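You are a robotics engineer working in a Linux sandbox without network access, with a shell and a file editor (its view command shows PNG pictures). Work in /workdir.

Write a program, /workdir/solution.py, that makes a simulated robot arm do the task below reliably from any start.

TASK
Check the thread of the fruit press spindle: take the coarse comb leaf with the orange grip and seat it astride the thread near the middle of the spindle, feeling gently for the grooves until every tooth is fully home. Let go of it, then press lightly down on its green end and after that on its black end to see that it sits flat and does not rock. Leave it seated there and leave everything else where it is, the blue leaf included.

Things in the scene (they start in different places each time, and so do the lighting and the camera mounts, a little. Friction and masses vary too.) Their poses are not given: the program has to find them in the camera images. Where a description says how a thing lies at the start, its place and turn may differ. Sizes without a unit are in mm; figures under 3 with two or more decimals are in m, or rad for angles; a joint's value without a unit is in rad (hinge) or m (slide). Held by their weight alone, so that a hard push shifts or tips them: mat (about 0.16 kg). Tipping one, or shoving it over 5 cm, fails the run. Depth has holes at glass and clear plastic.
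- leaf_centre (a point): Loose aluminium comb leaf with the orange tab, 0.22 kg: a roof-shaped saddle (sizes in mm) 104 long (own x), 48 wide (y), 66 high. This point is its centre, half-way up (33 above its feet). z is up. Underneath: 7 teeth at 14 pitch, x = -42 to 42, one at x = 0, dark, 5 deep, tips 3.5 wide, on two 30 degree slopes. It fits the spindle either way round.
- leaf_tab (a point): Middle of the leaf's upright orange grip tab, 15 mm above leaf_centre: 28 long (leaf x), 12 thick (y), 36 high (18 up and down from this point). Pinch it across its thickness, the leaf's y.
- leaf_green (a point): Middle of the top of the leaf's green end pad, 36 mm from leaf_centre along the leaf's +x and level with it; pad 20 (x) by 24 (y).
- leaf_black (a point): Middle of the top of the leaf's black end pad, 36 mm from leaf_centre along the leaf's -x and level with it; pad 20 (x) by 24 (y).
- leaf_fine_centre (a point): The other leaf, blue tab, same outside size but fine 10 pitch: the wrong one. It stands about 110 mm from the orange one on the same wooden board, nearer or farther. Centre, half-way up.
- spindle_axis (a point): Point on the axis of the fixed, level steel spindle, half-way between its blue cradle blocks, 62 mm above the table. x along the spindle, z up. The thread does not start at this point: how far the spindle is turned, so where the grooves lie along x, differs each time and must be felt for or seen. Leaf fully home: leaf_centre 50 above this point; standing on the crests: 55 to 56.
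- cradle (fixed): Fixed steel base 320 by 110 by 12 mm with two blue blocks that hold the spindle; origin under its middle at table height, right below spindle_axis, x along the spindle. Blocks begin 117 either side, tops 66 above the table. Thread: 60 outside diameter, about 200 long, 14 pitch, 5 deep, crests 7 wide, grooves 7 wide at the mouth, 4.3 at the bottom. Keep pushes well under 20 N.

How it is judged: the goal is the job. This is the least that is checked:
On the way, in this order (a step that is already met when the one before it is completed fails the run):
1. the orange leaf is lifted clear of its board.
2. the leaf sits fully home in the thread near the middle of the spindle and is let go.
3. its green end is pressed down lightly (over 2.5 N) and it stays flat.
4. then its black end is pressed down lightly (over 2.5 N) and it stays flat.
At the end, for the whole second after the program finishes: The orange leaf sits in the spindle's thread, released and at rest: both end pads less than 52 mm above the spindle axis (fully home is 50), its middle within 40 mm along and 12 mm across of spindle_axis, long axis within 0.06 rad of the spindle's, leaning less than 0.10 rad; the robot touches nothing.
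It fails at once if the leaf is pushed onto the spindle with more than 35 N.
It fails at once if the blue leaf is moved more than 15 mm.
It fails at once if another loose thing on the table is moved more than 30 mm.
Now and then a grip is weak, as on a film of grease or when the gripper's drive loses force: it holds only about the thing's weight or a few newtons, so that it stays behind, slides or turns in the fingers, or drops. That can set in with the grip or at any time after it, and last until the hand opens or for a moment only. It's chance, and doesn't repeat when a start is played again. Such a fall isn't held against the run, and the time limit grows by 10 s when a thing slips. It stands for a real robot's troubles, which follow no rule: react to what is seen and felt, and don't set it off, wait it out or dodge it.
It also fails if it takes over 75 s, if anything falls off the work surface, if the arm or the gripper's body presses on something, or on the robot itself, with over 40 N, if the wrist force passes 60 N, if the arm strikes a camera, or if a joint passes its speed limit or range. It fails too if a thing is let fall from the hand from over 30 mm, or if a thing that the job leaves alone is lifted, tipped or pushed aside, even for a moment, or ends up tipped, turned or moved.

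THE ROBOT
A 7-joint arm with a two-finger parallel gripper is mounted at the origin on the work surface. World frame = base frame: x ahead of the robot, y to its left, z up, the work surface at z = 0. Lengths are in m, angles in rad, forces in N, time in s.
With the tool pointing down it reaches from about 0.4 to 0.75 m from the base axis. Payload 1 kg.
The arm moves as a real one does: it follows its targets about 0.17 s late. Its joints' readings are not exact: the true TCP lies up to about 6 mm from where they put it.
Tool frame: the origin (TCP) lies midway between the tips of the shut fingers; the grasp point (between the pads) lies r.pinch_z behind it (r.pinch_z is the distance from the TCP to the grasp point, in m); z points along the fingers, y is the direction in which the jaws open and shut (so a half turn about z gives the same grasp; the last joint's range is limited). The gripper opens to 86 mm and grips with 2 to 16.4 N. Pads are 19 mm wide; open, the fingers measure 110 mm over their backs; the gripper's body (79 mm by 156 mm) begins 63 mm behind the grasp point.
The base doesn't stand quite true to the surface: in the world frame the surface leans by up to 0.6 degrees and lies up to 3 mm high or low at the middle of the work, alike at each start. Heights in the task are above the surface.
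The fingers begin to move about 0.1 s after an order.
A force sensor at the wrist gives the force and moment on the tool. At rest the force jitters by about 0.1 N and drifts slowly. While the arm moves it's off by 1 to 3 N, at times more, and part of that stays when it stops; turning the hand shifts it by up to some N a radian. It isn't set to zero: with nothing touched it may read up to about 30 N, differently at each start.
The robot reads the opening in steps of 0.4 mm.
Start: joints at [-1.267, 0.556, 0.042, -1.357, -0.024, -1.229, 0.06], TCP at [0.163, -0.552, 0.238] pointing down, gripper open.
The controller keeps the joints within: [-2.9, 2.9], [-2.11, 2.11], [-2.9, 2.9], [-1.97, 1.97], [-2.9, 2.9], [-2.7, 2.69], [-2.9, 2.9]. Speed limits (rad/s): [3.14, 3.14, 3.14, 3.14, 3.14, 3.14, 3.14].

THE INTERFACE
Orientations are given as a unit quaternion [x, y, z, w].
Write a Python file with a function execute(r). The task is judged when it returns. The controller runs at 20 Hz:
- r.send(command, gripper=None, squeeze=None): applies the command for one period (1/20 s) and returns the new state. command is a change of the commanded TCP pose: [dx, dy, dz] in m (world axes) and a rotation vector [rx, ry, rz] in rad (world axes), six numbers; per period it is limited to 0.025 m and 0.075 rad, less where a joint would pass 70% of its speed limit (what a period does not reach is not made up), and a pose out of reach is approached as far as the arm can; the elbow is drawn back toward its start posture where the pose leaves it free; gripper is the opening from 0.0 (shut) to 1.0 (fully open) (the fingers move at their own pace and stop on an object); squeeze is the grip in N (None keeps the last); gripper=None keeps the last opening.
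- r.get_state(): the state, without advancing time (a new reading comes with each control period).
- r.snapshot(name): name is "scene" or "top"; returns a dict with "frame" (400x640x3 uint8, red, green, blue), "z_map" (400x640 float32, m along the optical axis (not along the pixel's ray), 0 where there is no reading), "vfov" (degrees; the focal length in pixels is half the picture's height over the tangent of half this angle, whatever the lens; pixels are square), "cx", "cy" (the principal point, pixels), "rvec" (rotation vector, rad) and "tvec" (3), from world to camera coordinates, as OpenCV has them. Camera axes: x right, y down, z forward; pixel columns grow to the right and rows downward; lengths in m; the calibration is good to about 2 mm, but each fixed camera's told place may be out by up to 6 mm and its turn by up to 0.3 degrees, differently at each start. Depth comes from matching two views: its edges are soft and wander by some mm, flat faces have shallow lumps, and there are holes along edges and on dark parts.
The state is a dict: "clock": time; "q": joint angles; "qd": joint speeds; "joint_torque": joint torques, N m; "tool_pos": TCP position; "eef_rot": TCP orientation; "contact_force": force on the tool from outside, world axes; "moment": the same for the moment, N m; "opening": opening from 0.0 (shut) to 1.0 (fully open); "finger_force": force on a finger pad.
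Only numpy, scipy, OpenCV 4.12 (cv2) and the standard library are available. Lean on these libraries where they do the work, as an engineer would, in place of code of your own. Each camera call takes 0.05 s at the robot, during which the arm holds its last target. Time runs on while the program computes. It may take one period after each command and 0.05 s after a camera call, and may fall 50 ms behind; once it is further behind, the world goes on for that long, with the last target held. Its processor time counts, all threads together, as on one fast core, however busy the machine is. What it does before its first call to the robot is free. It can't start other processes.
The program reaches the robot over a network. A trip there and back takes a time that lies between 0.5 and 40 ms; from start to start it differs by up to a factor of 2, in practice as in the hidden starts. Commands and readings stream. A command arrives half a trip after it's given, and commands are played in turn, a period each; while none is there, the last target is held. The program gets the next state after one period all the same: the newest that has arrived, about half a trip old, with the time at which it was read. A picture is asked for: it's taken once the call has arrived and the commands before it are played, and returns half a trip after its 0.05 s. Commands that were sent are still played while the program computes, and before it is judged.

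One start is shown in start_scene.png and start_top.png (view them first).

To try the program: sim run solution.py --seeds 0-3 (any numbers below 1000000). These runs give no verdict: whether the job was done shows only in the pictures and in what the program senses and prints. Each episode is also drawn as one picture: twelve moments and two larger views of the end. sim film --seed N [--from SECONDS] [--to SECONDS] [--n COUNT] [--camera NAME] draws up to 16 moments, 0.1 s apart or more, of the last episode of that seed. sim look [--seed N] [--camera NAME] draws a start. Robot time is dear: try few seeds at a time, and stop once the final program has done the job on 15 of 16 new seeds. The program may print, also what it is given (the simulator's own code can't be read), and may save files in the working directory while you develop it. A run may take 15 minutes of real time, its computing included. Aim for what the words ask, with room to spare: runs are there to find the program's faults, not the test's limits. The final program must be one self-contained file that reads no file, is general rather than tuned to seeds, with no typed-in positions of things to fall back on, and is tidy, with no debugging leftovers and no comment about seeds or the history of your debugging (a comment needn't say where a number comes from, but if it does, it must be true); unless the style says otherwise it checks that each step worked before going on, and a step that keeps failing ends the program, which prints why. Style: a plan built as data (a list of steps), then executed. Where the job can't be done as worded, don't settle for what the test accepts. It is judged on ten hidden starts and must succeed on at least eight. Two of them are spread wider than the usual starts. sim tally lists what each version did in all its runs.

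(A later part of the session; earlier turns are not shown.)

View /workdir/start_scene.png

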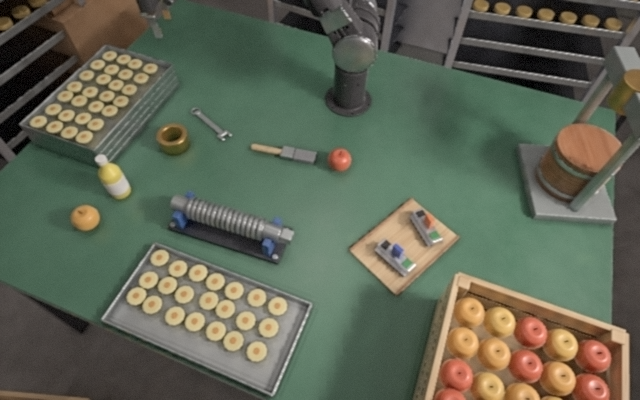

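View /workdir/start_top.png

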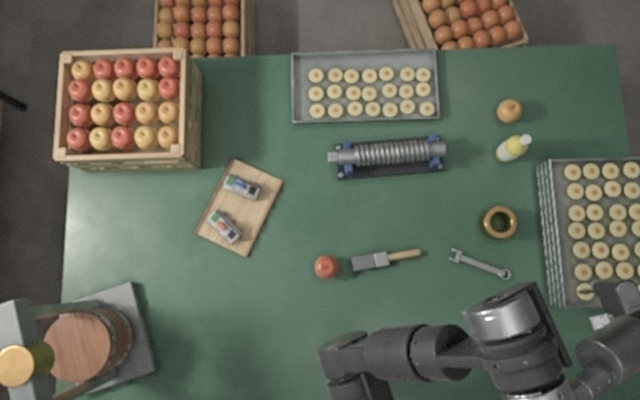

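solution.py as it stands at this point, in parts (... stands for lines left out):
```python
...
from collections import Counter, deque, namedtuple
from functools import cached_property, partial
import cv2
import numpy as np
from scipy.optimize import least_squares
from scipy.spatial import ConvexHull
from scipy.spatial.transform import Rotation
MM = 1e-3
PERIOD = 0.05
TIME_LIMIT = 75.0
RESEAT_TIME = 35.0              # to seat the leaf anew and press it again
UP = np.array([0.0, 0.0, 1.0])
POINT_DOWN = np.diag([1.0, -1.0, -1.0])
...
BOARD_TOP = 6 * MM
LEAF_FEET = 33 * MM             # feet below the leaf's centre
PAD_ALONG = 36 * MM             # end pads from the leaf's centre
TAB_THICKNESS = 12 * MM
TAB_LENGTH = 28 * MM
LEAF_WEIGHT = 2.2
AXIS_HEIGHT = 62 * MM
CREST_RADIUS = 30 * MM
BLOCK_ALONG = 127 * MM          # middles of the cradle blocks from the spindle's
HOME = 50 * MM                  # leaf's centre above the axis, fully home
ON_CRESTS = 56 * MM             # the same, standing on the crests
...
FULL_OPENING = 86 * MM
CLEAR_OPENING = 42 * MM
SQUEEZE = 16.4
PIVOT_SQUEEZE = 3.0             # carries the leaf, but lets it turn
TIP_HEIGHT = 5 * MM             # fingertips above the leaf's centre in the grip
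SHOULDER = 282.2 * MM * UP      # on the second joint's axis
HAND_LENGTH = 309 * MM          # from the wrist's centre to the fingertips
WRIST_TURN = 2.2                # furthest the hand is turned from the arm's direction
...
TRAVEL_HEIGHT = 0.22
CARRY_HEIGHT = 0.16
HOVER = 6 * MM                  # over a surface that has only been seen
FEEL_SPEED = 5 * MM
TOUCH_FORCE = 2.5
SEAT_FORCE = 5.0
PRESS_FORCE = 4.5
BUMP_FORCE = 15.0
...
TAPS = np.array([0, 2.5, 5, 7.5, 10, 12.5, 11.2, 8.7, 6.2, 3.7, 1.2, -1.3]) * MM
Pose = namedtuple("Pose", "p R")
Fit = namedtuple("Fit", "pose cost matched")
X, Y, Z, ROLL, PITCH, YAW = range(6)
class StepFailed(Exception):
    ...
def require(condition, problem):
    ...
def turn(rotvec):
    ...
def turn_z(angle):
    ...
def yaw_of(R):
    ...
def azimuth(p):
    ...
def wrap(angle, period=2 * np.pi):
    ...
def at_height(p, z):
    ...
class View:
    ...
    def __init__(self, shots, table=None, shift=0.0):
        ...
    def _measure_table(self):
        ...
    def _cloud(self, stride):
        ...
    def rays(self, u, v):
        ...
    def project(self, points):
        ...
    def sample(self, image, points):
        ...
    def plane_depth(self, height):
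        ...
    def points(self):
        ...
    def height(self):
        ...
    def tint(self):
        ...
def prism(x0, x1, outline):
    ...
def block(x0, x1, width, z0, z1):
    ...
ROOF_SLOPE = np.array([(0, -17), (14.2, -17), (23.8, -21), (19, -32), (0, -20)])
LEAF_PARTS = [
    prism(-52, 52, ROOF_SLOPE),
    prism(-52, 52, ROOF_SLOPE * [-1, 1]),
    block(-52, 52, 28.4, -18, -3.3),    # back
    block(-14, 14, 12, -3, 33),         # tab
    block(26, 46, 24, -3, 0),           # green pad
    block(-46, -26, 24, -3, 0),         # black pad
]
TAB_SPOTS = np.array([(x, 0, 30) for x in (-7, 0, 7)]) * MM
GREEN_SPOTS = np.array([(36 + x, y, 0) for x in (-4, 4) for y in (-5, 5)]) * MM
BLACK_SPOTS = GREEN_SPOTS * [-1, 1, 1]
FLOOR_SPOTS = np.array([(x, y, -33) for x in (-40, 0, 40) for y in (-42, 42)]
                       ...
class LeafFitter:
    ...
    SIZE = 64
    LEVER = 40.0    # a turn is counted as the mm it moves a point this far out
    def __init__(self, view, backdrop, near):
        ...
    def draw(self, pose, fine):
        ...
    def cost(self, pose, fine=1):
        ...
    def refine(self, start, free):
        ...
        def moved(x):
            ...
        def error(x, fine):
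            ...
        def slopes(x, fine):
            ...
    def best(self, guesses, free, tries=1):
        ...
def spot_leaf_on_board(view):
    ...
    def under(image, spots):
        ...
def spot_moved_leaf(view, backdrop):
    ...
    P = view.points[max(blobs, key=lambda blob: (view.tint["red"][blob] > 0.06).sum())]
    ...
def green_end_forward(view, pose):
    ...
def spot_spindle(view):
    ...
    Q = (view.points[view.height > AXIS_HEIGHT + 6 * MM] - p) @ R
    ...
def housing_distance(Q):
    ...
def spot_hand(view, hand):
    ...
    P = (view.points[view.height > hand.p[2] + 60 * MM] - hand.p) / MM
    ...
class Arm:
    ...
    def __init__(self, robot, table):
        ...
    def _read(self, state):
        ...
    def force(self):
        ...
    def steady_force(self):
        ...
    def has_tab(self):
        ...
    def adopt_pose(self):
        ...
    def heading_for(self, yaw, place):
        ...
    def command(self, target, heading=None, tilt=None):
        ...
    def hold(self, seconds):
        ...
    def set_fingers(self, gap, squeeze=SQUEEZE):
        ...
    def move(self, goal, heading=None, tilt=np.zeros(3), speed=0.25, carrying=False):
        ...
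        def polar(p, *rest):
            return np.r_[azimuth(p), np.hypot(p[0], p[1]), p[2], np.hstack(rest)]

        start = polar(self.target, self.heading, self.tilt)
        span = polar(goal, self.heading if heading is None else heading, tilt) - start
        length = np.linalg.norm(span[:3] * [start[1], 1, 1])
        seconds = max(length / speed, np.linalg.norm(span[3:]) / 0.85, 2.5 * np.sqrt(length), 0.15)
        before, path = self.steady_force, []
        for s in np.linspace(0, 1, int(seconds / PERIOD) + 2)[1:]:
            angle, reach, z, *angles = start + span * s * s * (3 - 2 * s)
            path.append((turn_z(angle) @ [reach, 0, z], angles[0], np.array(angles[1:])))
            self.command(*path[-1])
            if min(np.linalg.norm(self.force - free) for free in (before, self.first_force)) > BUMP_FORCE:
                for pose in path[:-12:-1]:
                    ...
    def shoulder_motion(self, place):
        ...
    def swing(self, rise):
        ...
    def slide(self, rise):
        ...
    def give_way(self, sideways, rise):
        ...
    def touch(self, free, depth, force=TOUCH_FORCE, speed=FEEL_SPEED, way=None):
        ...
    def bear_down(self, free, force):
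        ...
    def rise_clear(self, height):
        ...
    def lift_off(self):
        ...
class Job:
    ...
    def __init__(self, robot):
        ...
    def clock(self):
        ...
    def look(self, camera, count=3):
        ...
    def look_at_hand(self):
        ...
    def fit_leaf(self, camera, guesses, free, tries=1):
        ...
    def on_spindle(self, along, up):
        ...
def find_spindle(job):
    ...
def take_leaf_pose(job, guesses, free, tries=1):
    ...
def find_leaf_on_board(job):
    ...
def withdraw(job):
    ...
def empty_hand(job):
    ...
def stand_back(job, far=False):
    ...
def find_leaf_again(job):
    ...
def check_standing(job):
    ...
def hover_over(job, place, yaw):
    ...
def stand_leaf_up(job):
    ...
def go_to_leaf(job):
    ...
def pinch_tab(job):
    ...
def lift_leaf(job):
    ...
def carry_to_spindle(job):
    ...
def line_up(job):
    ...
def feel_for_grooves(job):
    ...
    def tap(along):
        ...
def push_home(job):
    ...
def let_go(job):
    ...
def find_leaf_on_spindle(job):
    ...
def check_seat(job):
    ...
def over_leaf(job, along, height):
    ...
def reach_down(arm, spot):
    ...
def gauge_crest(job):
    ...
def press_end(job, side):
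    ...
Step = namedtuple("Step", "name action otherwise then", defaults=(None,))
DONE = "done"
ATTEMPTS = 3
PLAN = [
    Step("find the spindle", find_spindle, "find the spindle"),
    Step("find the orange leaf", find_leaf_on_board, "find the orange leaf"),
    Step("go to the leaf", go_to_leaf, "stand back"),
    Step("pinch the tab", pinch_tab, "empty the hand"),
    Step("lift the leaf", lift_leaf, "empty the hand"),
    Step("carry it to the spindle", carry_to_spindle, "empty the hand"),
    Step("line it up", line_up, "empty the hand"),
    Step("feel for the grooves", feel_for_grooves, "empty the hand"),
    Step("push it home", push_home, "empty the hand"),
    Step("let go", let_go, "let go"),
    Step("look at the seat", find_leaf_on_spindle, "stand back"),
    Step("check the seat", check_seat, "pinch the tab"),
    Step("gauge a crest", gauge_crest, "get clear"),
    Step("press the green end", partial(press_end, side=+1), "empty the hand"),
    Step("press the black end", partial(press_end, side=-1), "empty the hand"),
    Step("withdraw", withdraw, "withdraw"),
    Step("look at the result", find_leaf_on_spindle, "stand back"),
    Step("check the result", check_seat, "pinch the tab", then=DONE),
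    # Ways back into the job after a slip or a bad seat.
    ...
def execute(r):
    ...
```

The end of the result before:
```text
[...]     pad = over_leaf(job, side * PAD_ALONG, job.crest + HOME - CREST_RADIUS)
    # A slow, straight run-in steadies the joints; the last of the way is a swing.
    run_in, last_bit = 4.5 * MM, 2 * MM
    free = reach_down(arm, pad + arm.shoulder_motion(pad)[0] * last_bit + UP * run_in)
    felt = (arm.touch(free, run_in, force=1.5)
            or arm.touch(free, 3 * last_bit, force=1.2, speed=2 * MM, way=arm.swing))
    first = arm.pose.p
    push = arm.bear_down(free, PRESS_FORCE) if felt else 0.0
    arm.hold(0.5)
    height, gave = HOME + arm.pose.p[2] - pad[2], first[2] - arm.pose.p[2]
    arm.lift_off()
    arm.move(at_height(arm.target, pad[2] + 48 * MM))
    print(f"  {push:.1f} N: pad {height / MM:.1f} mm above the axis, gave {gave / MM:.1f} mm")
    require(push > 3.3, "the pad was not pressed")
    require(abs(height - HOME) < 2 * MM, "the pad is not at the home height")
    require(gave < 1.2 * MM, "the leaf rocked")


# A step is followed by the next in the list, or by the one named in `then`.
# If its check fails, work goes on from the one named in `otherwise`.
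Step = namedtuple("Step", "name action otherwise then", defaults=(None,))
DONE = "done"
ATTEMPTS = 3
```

```bash
cd /workdir; python3 - <<'E'
s=open('solution.py').read()
a="""            if min(np.linalg.norm(self.force - free) for free in (before, self.first_force)) > BUMP_FORCE:
"""
assert a in s
s=s.replace(a,"""            push = min(np.linalg.norm(self.force - free) for free in (before, self.first_force))
            if push > BUMP_FORCE:
""")
open('solution.py','w').write(s)
E
sim run solution.py --seeds 100-107 > r1.txt; grep -v -E '^ +[0-9.]+ s  ' r1.txt | grep -v printed
```

```text
seed 100: ran (46.16 s, 0.18 s of it while the program computed)
  peaks (forces smoothed over 0.04 s; joint_speed as a share of its limit): {'wrist_N': 6.91, 'joint_speed': 0.29}
      taps, mm: 0.0, 0.5, 5.5
      8.2 N down, 1.0 N sideways: 5.7 mm below the crests
      -5 mm from the middle, 49 mm up, leaning -0.003 rad
      4.7 N: pad 50.3 mm above the axis, gave 0.1 mm
      4.9 N: pad 50.5 mm above the axis, gave 0.1 mm
      -5 mm from the middle, 49 mm up, leaning -0.010 rad
    Done: the leaf is home, and lay flat under both presses.
seed 101: ran (42.48 s, 0.19 s of it while the program computed)
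  peaks (forces smoothed over 0.04 s; joint_speed as a share of its limit): {'wrist_N': 6.57, 'joint_speed': 0.23}
      taps, mm: 0.0, -0.1, -5.5
      7.5 N down, 0.4 N sideways: 5.6 mm below the crests
      -0 mm from the middle, 50 mm up, leaning 0.006 rad
      4.6 N: pad 50.2 mm above the axis, gave 0.1 mm
      4.9 N: pad 50.1 mm above the axis, gave 0.1 mm
      0 mm from the middle, 50 mm up, leaning 0.021 rad
    Done: the leaf is home, and lay flat under both presses.
seed 102: ran (44.04 s, 0.35 s of it while the program computed)
  peaks (forces smoothed over 0.04 s; joint_speed as a share of its limit): {'wrist_N': 6.99, 'joint_speed': 0.5}
      taps, mm: 0.0, 0.0, -0.0, -5.4
      6.8 N down, 0.7 N sideways: 5.8 mm below the crests
      5 mm from the middle, 49 mm up, leaning 0.015 rad
      5.1 N: pad 50.1 mm above the axis, gave 0.1 mm
      4.8 N: pad 49.8 mm above the axis, gave 0.1 mm
      4 mm from the middle, 49 mm up, leaning 0.033 rad
    Done: the leaf is home, and lay flat under both presses.
seed 103: ran (48.25 s, 0.28 s of it while the program computed)
  peaks (forces smoothed over 0.04 s; joint_speed as a share of its limit): {'wrist_N': 7.34, 'joint_speed': 0.21}
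      taps, mm: 0.0, 0.1, 0.1, 0.1, -5.4
      7.9 N down, 0.4 N sideways: 5.6 mm below the crests
      7 mm from the middle, 51 mm up, leaning -0.009 rad
      4.6 N: pad 50.1 mm above the axis, gave 0.1 mm
      4.9 N: pad 50.0 mm above the axis, gave 0.1 mm
      7 mm from the middle, 51 mm up, leaning -0.005 rad
    Done: the leaf is home, and lay flat under both presses.
seed 104: ran (40.17 s, 0.11 s of it while the program computed)
  peaks (forces smoothed over 0.04 s; joint_speed as a share of its limit): {'wrist_N': 7.29, 'joint_speed': 0.23}
      taps, mm: 0.0, -0.1, -5.6
      8.5 N down, 0.8 N sideways: 5.7 mm below the crests
      -2 mm from the middle, 49 mm up, leaning -0.007 rad
      5.1 N: pad 50.3 mm above the axis, gave 0.1 mm
      5.1 N: pad 50.5 mm above the axis, gave 0.1 mm
      -2 mm from the middle, 48 mm up, leaning -0.018 rad
    Done: the leaf is home, and lay flat under both presses.
seed 105: ran (42.43 s, 0.31 s of it while the program computed)
  peaks (forces smoothed over 0.04 s; joint_speed as a share of its limit): {'wrist_N': 6.36, 'joint_speed': 0.24}
      taps, mm: 0.0, -0.0, -0.2, -5.6
      7.9 N down, 0.4 N sideways: 5.8 mm below the crests
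      2 mm from the middle, 49 mm up, leaning 0.028 rad
      4.6 N: pad 50.3 mm above the axis, gave 0.1 mm
      4.9 N: pad 50.1 mm above the axis, gave 0.1 mm
      2 mm from the middle, 50 mm up, leaning 0.034 rad
    Done: the leaf is home, and lay flat under both presses.
seed 106: ran (45.63 s, 0.31 s of it while the program computed)
  peaks (forces smoothed over 0.04 s; joint_speed as a share of its limit): {'wrist_N': 7.19, 'joint_speed': 0.27}
      taps, mm: 0.0, 0.0, -0.0, -5.3
      8.1 N down, 0.7 N sideways: 5.7 mm below the crests
      6 mm from the middle, 50 mm up, leaning 0.024 rad
      4.8 N: pad 50.3 mm above the axis, gave 0.1 mm
      4.8 N: pad 50.3 mm above the axis, gave 0.1 mm
      6 mm from the middle, 49 mm up, leaning 0.010 rad
    Done: the leaf is home, and lay flat under both presses.
seed 107: ran (43.93 s, 0.22 s of it while the program computed)
  peaks (forces smoothed over 0.04 s; joint_speed as a share of its limit): {'wrist_N': 6.5, 'joint_speed': 0.28}
      taps, mm: 0.0, 0.0, -0.2, -5.3
      7.5 N down, 0.7 N sideways: 5.8 mm below the crests
      1 mm from the middle, 49 mm up, leaning -0.022 rad
      4.7 N: pad 50.2 mm above the axis, gave 0.1 mm
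      4.8 N: pad 50.0 mm above the axis, gave 0.1 mm
      2 mm from the middle, 49 mm up, leaning -0.005 rad
    Done: the leaf is home, and lay flat under both presses.
seed 100 drawn, picture: /workdir/pics/film_46_100.png
seed 101 drawn, picture: /workdir/pics/film_46_101.png
seed 102 drawn, picture: /workdir/pics/film_46_102.png
seed 103 drawn, picture: /workdir/pics/film_46_103.png
seed 104 drawn, picture: /workdir/pics/film_46_104.png
seed 105 drawn, picture: /workdir/pics/film_46_105.png
seed 106 drawn, picture: /workdir/pics/film_46_106.png
seed 107 drawn, picture: /workdir/pics/film_46_107.png
8 run
```

```bash
cd /workdir; sim run solution.py --seeds 108-115 > r2.txt; grep -v -E '^ +[0-9.]+ s  ' r2.txt | grep -v -E 'printed|drawn'; grep -A24 'seed 105: ran' r1.txt | grep -E 'press|gauge|withdraw'; sim film --seed 105 --from 26 --to 40 --n 8
```

```text
seed 108: ran (40.98 s, 0.28 s of it while the program computed)
  peaks (forces smoothed over 0.04 s; joint_speed as a share of its limit): {'wrist_N': 7.47, 'joint_speed': 0.33}
      taps, mm: 0.0, -5.4
      8.3 N down, 0.3 N sideways: 5.7 mm below the crests
      0 mm from the middle, 49 mm up, leaning -0.020 rad
      5.1 N: pad 50.1 mm above the axis, gave 0.2 mm
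      5.0 N: pad 49.9 mm above the axis, gave 0.1 mm
      0 mm from the middle, 50 mm up, leaning -0.013 rad
    Done: the leaf is home, and lay flat under both presses.
seed 109: ran (43.96 s, 0.21 s of it while the program computed)
  peaks (forces smoothed over 0.04 s; joint_speed as a share of its limit): {'wrist_N': 6.12, 'joint_speed': 0.29}
      taps, mm: 0.0, 0.0, -0.1, -5.5
      7.3 N down, 0.8 N sideways: 5.7 mm below the crests
      2 mm from the middle, 49 mm up, leaning -0.007 rad
      4.4 N: pad 50.2 mm above the axis, gave 0.1 mm
      4.8 N: pad 50.0 mm above the axis, gave 0.1 mm
      2 mm from the middle, 49 mm up, leaning 0.005 rad
    Done: the leaf is home, and lay flat under both presses.
seed 110: ran (40.81 s, 0.22 s of it while the program computed)
  peaks (forces smoothed over 0.04 s; joint_speed as a share of its limit): {'wrist_N': 6.94, 'joint_speed': 0.27}
      taps, mm: 0.0, -0.0, -5.5
      7.0 N down, 0.5 N sideways: 5.6 mm below the crests
      1 mm from the middle, 50 mm up, leaning 0.018 rad
      4.9 N: pad 50.2 mm above the axis, gave 0.1 mm
      4.7 N: pad 50.1 mm above the axis, gave 0.1 mm
      1 mm from the middle, 50 mm up, leaning 0.022 rad
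    Done: the leaf is home, and lay flat under both presses.
seed 111: ran (45.71 s, 0.42 s of it while the program computed)
  peaks (forces smoothed over 0.04 s; joint_speed as a share of its limit): {'wrist_N': 8.78, 'joint_speed': 0.27}
      taps, mm: 0.0, -0.2, 0.0, -0.2, -5.2
      9.8 N down, 0.8 N sideways: 6.2 mm below the crests
      5 mm from the middle, 50 mm up, leaning 0.027 rad
      4.9 N: pad 50.4 mm above the axis, gave 0.1 mm
      5.1 N: pad 50.4 mm above the axis, gave 0.1 mm
      5 mm from the middle, 50 mm up, leaning 0.034 rad
    Done: the leaf is home, and lay flat under both presses.
seed 112: ran (45.08 s, 0.24 s of it while the program computed)
  peaks (forces smoothed over 0.04 s; joint_speed as a share of its limit): {'wrist_N': 7.25, 'joint_speed': 0.23}
      taps, mm: 0.0, 0.1, 0.1, 0.0, -5.5
      9.0 N down, 1.3 N sideways: 5.8 mm below the crests
      1 mm from the middle, 50 mm up, leaning -0.005 rad
      5.3 N: pad 50.1 mm above the axis, gave 0.1 mm
      4.1 N: pad 50.1 mm above the axis, gave 0.1 mm
      2 mm from the middle, 51 mm up, leaning -0.014 rad
    Done: the leaf is home, and lay flat under both presses.
seed 113: ran (52.24 s, 0.18 s of it while the program computed)
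  peaks (forces smoothed over 0.04 s; joint_speed as a share of its limit): {'wrist_N': 9.79, 'joint_speed': 0.36}
      taps, mm: 0.0, -0.9, -0.8, 5.2
      10.2 N down, 0.7 N sideways: 6.4 mm below the crests
      1 mm from the middle, 49 mm up, leaning 0.012 rad
      4.6 N: pad 50.1 mm above the axis, gave 0.1 mm
      5.3 N: pad 50.1 mm above the axis, gave 0.1 mm
      1 mm from the middle, 49 mm up, leaning 0.021 rad
    Done: the leaf is home, and lay flat under both presses.
seed 114: ran (45.2 s, 0.27 s of it while the program computed)
  peaks (forces smoothed over 0.04 s; joint_speed as a share of its limit): {'wrist_N': 6.68, 'joint_speed': 0.3}
      taps, mm: 0.0, 0.1, 0.1, 0.0, -5.3
      7.4 N down, 0.7 N sideways: 5.6 mm below the crests
      4 mm from the middle, 49 mm up, leaning -0.003 rad
      5.0 N: pad 50.4 mm above the axis, gave 0.1 mm
      5.4 N: pad 50.4 mm above the axis, gave 0.1 mm
      4 mm from the middle, 49 mm up, leaning 0.002 rad
    Done: the leaf is home, and lay flat under both presses.
seed 115: ran (43.38 s, 0.33 s of it while the program computed)
  peaks (forces smoothed over 0.04 s; joint_speed as a share of its limit): {'wrist_N': 7.46, 'joint_speed': 0.24}
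      taps, mm: 0.0, 0.1, -5.6
      5.5 N down, 0.6 N sideways: 6.6 mm below the crests
      -1 mm from the middle, 50 mm up, leaning -0.030 rad
      5.3 N: pad 50.2 mm above the axis, gave 0.1 mm
      5.4 N: pad 49.9 mm above the axis, gave 0.1 mm
      -1 mm from the middle, 50 mm up, leaning -0.011 rad
    Done: the leaf is home, and lay flat under both presses.
8 run
     23.8 s  gauge a crest
     27.8 s  press the green end
     33.5 s  press the black end
     39.7 s  withdraw
picture: /workdir/pics/part_3_105.png
```

View /workdir/pics/part_3_105.png

```bash
cd /workdir; python3 - <<'E'
import cv2,glob,numpy as np
I=[cv2.imread(sorted(glob.glob('pics/film_*_%d.png'%s))[-1])[675+110:675+370,600+90:600+490] for s in range(100,116)]
cv2.imwrite('a.png',np.vstack([np.hstack(I[i:i+4]) for i in range(0,16,4)]))
E
sim tally; grep -c failed r1.txt r2.txt; grep -n -i -E 'dbg|seed' solution.py
```

View /workdir/a.png

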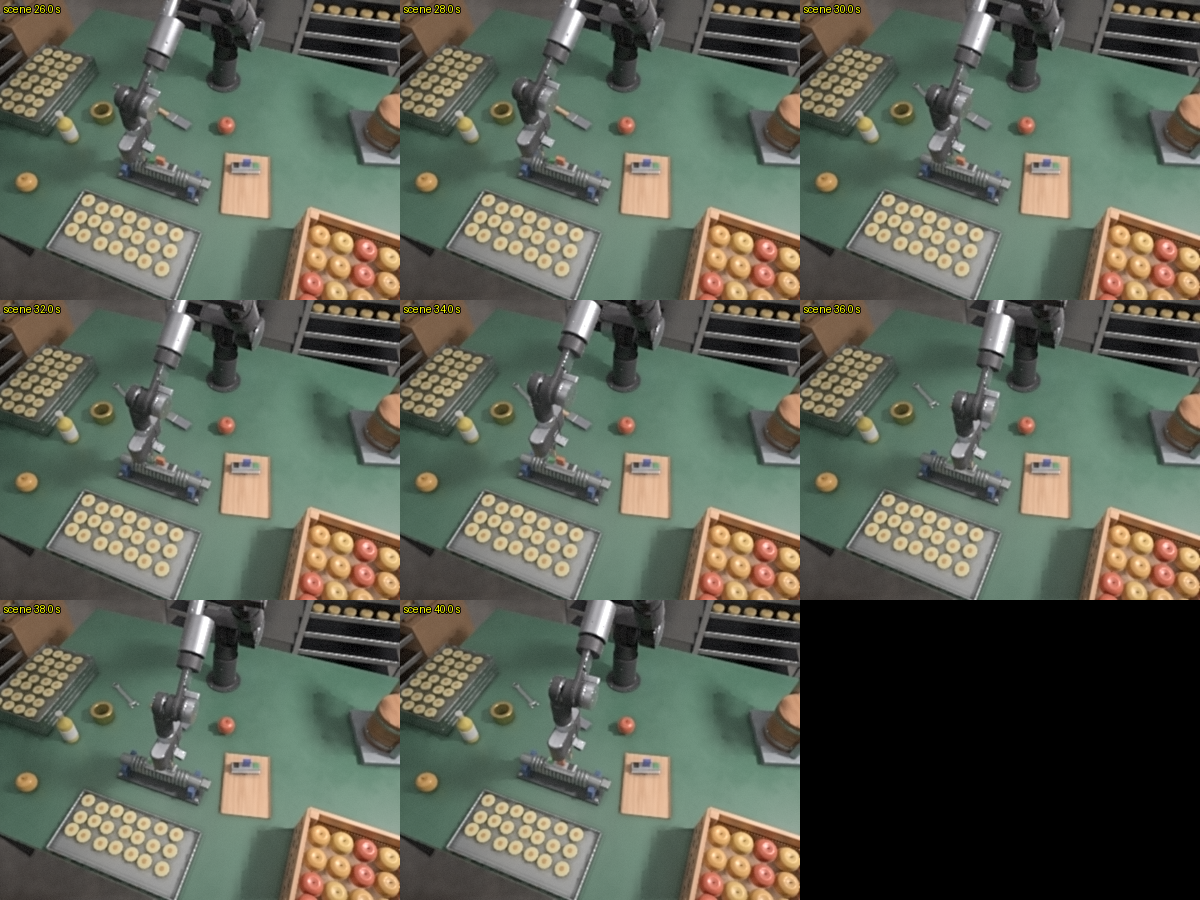

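```text
versions 1-5: 11 runs
version 6, dev.py: 3 runs, on seeds 1-3; peak wrist force 10 N, highest fall 0 mm, largest shift of a thing to be left alone 0 mm
version 7, dev.py: 6 runs, on seeds 3-8; peak wrist force 8 N, highest fall 0 mm, largest shift of a thing to be left alone 0 mm
version 8, dev.py: 3 runs, on seeds 9-11; peak wrist force 8 N, highest fall 98 mm, largest shift of a thing to be left alone 0 mm
version 9, dev.py: 1 runs, on seeds 12; peak wrist force 7 N, highest fall 0 mm, largest shift of a thing to be left alone 0 mm
version 10, dev.py: 2 runs, on seeds 13-14; peak wrist force 7 N, highest fall 0 mm, largest shift of a thing to be left alone 0 mm
version 11, dev.py: 4 runs, on seeds 15-18; peak wrist force 7 N, highest fall 27 mm, largest shift of a thing to be left alone 0 mm
version 12, dev.py: 1 runs, on seeds 19; peak wrist force 6 N, highest fall 0 mm, largest shift of a thing to be left alone 0 mm
version 13, dev.py: 3 runs, on seeds 16-18; peak wrist force 50 N, highest fall 28 mm, largest shift of a thing to be left alone 0 mm
version 14, dev.py: 2 runs, on seeds 17-18; peak wrist force 6 N, highest fall 20 mm, largest shift of a thing to be left alone 0 mm
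version 15, dev.py: 1 runs, on seeds 20; peak wrist force 6 N, highest fall 0 mm, largest shift of a thing to be left alone 0 mm
version 16, dev.py: 1 runs, on seeds 21; peak wrist force 6 N, highest fall 0 mm, largest shift of a thing to be left alone 0 mm
version 17, solution.py as it stands: 16 runs, on seeds 100-115; peak wrist force 10 N, highest fall 0 mm, largest shift of a thing to be left alone 0 mm
r1.txt:0
r2.txt:0
```

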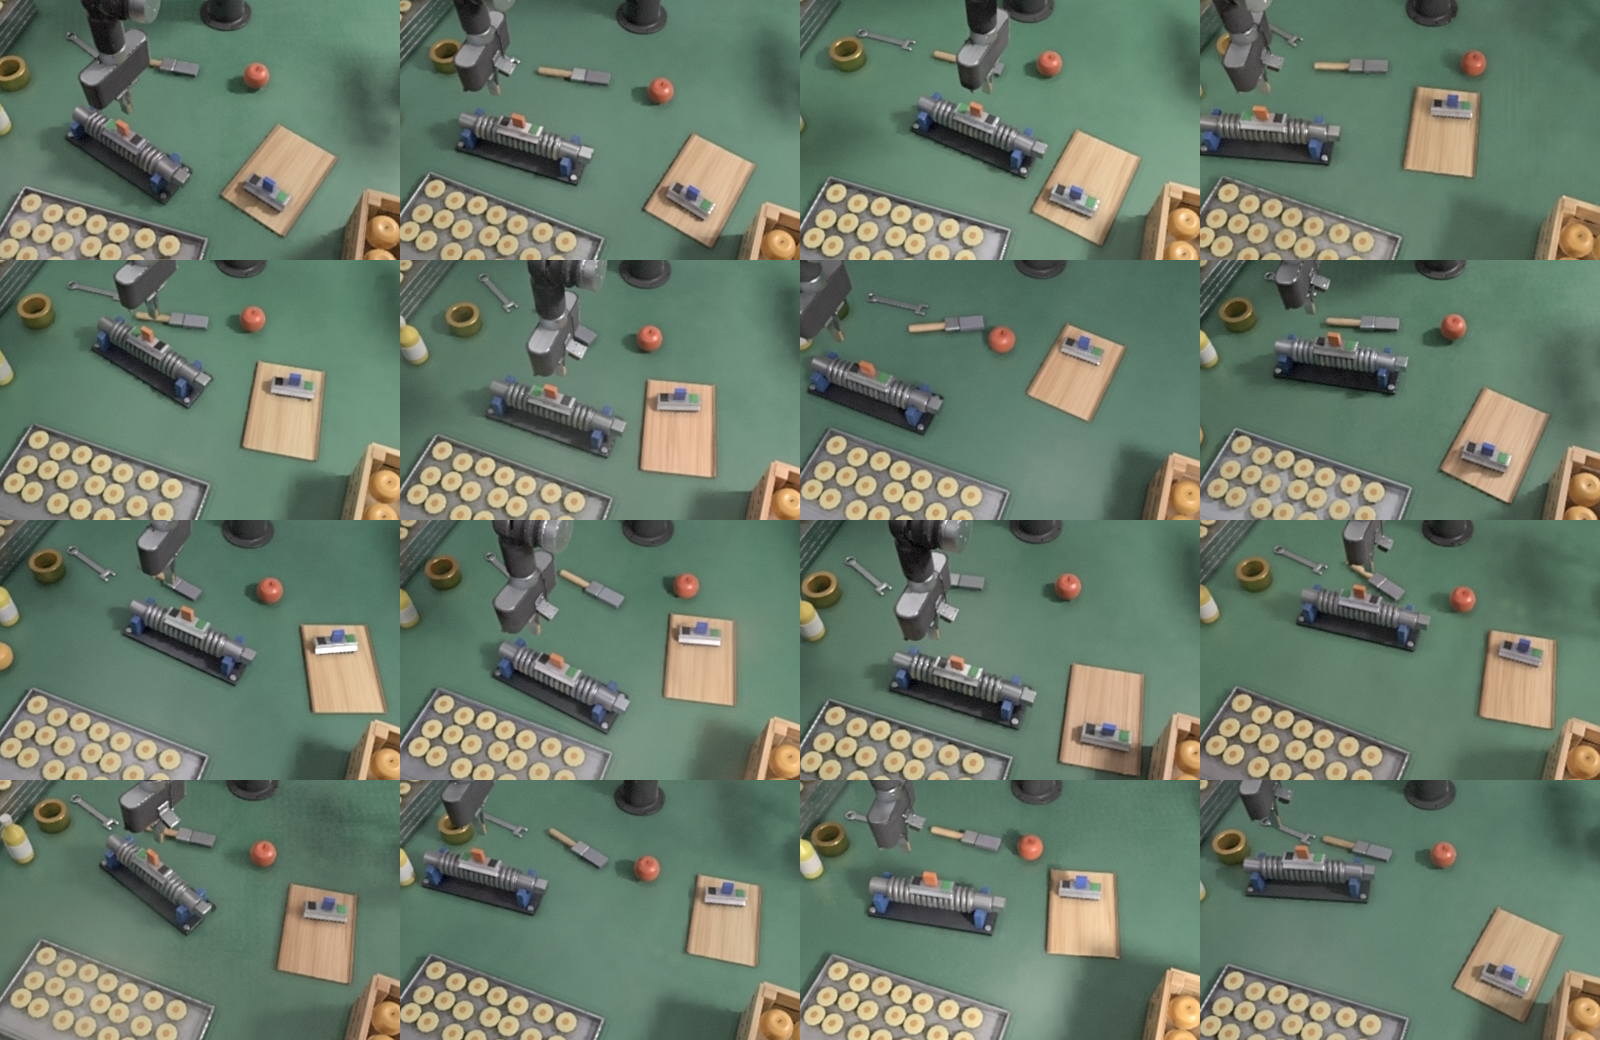

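```bash
cd /workdir; cat > mock.py <<'E'
import pickle,numpy as np, solution as S
from scipy.spatial.transform import Rotation as Rot
log,sh,_=pickle.load(open('logs/017e.pkl','rb'))
class R:
    def __init__(s): s.i=0; s.s=dict(sh[0][3]); s.peak=np.zeros(2)
    def snapshot(s,n): x=sh[s.i]; assert x[1]==n; s.i+=1; return x[2]
    def get_state(s): return s.s
    def send(s,c,gripper=None,squeeze=None):
        s.peak=np.maximum(s.peak,[np.linalg.norm(c[:3]),np.linalg.norm(c[3:])])
        s.s=dict(s.s,tool_pos=s.s['tool_pos']+c[:3],eef_rot=(Rot.from_rotvec(c[3:])*Rot.from_quat(s.s['eef_rot'])).as_quat(),opening=s.s['opening'] if gripper is None else gripper); return s.s
r=R(); j=S.Job(r); steps={s.name:s for s in S.PLAN}
assert all(t in steps or t in(None,S.DONE) for s in S.PLAN for t in(s.otherwise,s.then))
S.find_spindle(j); S.find_leaf_on_board(j); j.arm.move(j.leaf.p+[0,0,.1],j.arm.heading_for(S.yaw_of(j.leaf.R),j.leaf.p),speed=.3)
for n in('empty the hand','get clear','stand back','stand far back'):
    steps[n].action(j); print(n,j.arm.pose.p.round(3),round(j.arm.heading-S.azimuth(j.arm.target),2))
r.i=[x[0] for x in sh].index('find_leaf_again'); S.find_leaf_again(j); print(j.leaf.p.round(3),j.leaf.R[2,2].round(2),r.peak)
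E
python3 mock.py; rm -rf __pycache__; sim tally | tail -1
```

```text
empty the hand [0.457 0.289 0.22 ] -1.77
get clear [0.457 0.289 0.22 ] -1.77
stand back [ 0.526 -0.126  0.22 ] -1.77
stand far back [ 0.161 -0.548  0.22 ] -1.77
[ 0.553 -0.254  0.015] -0.32 [0.02306194 0.04136138]
version 17, solution.py as it stands: 16 runs, on seeds 100-115; peak wrist force 10 N, highest fall 0 mm, largest shift of a thing to be left alone 0 mm
```

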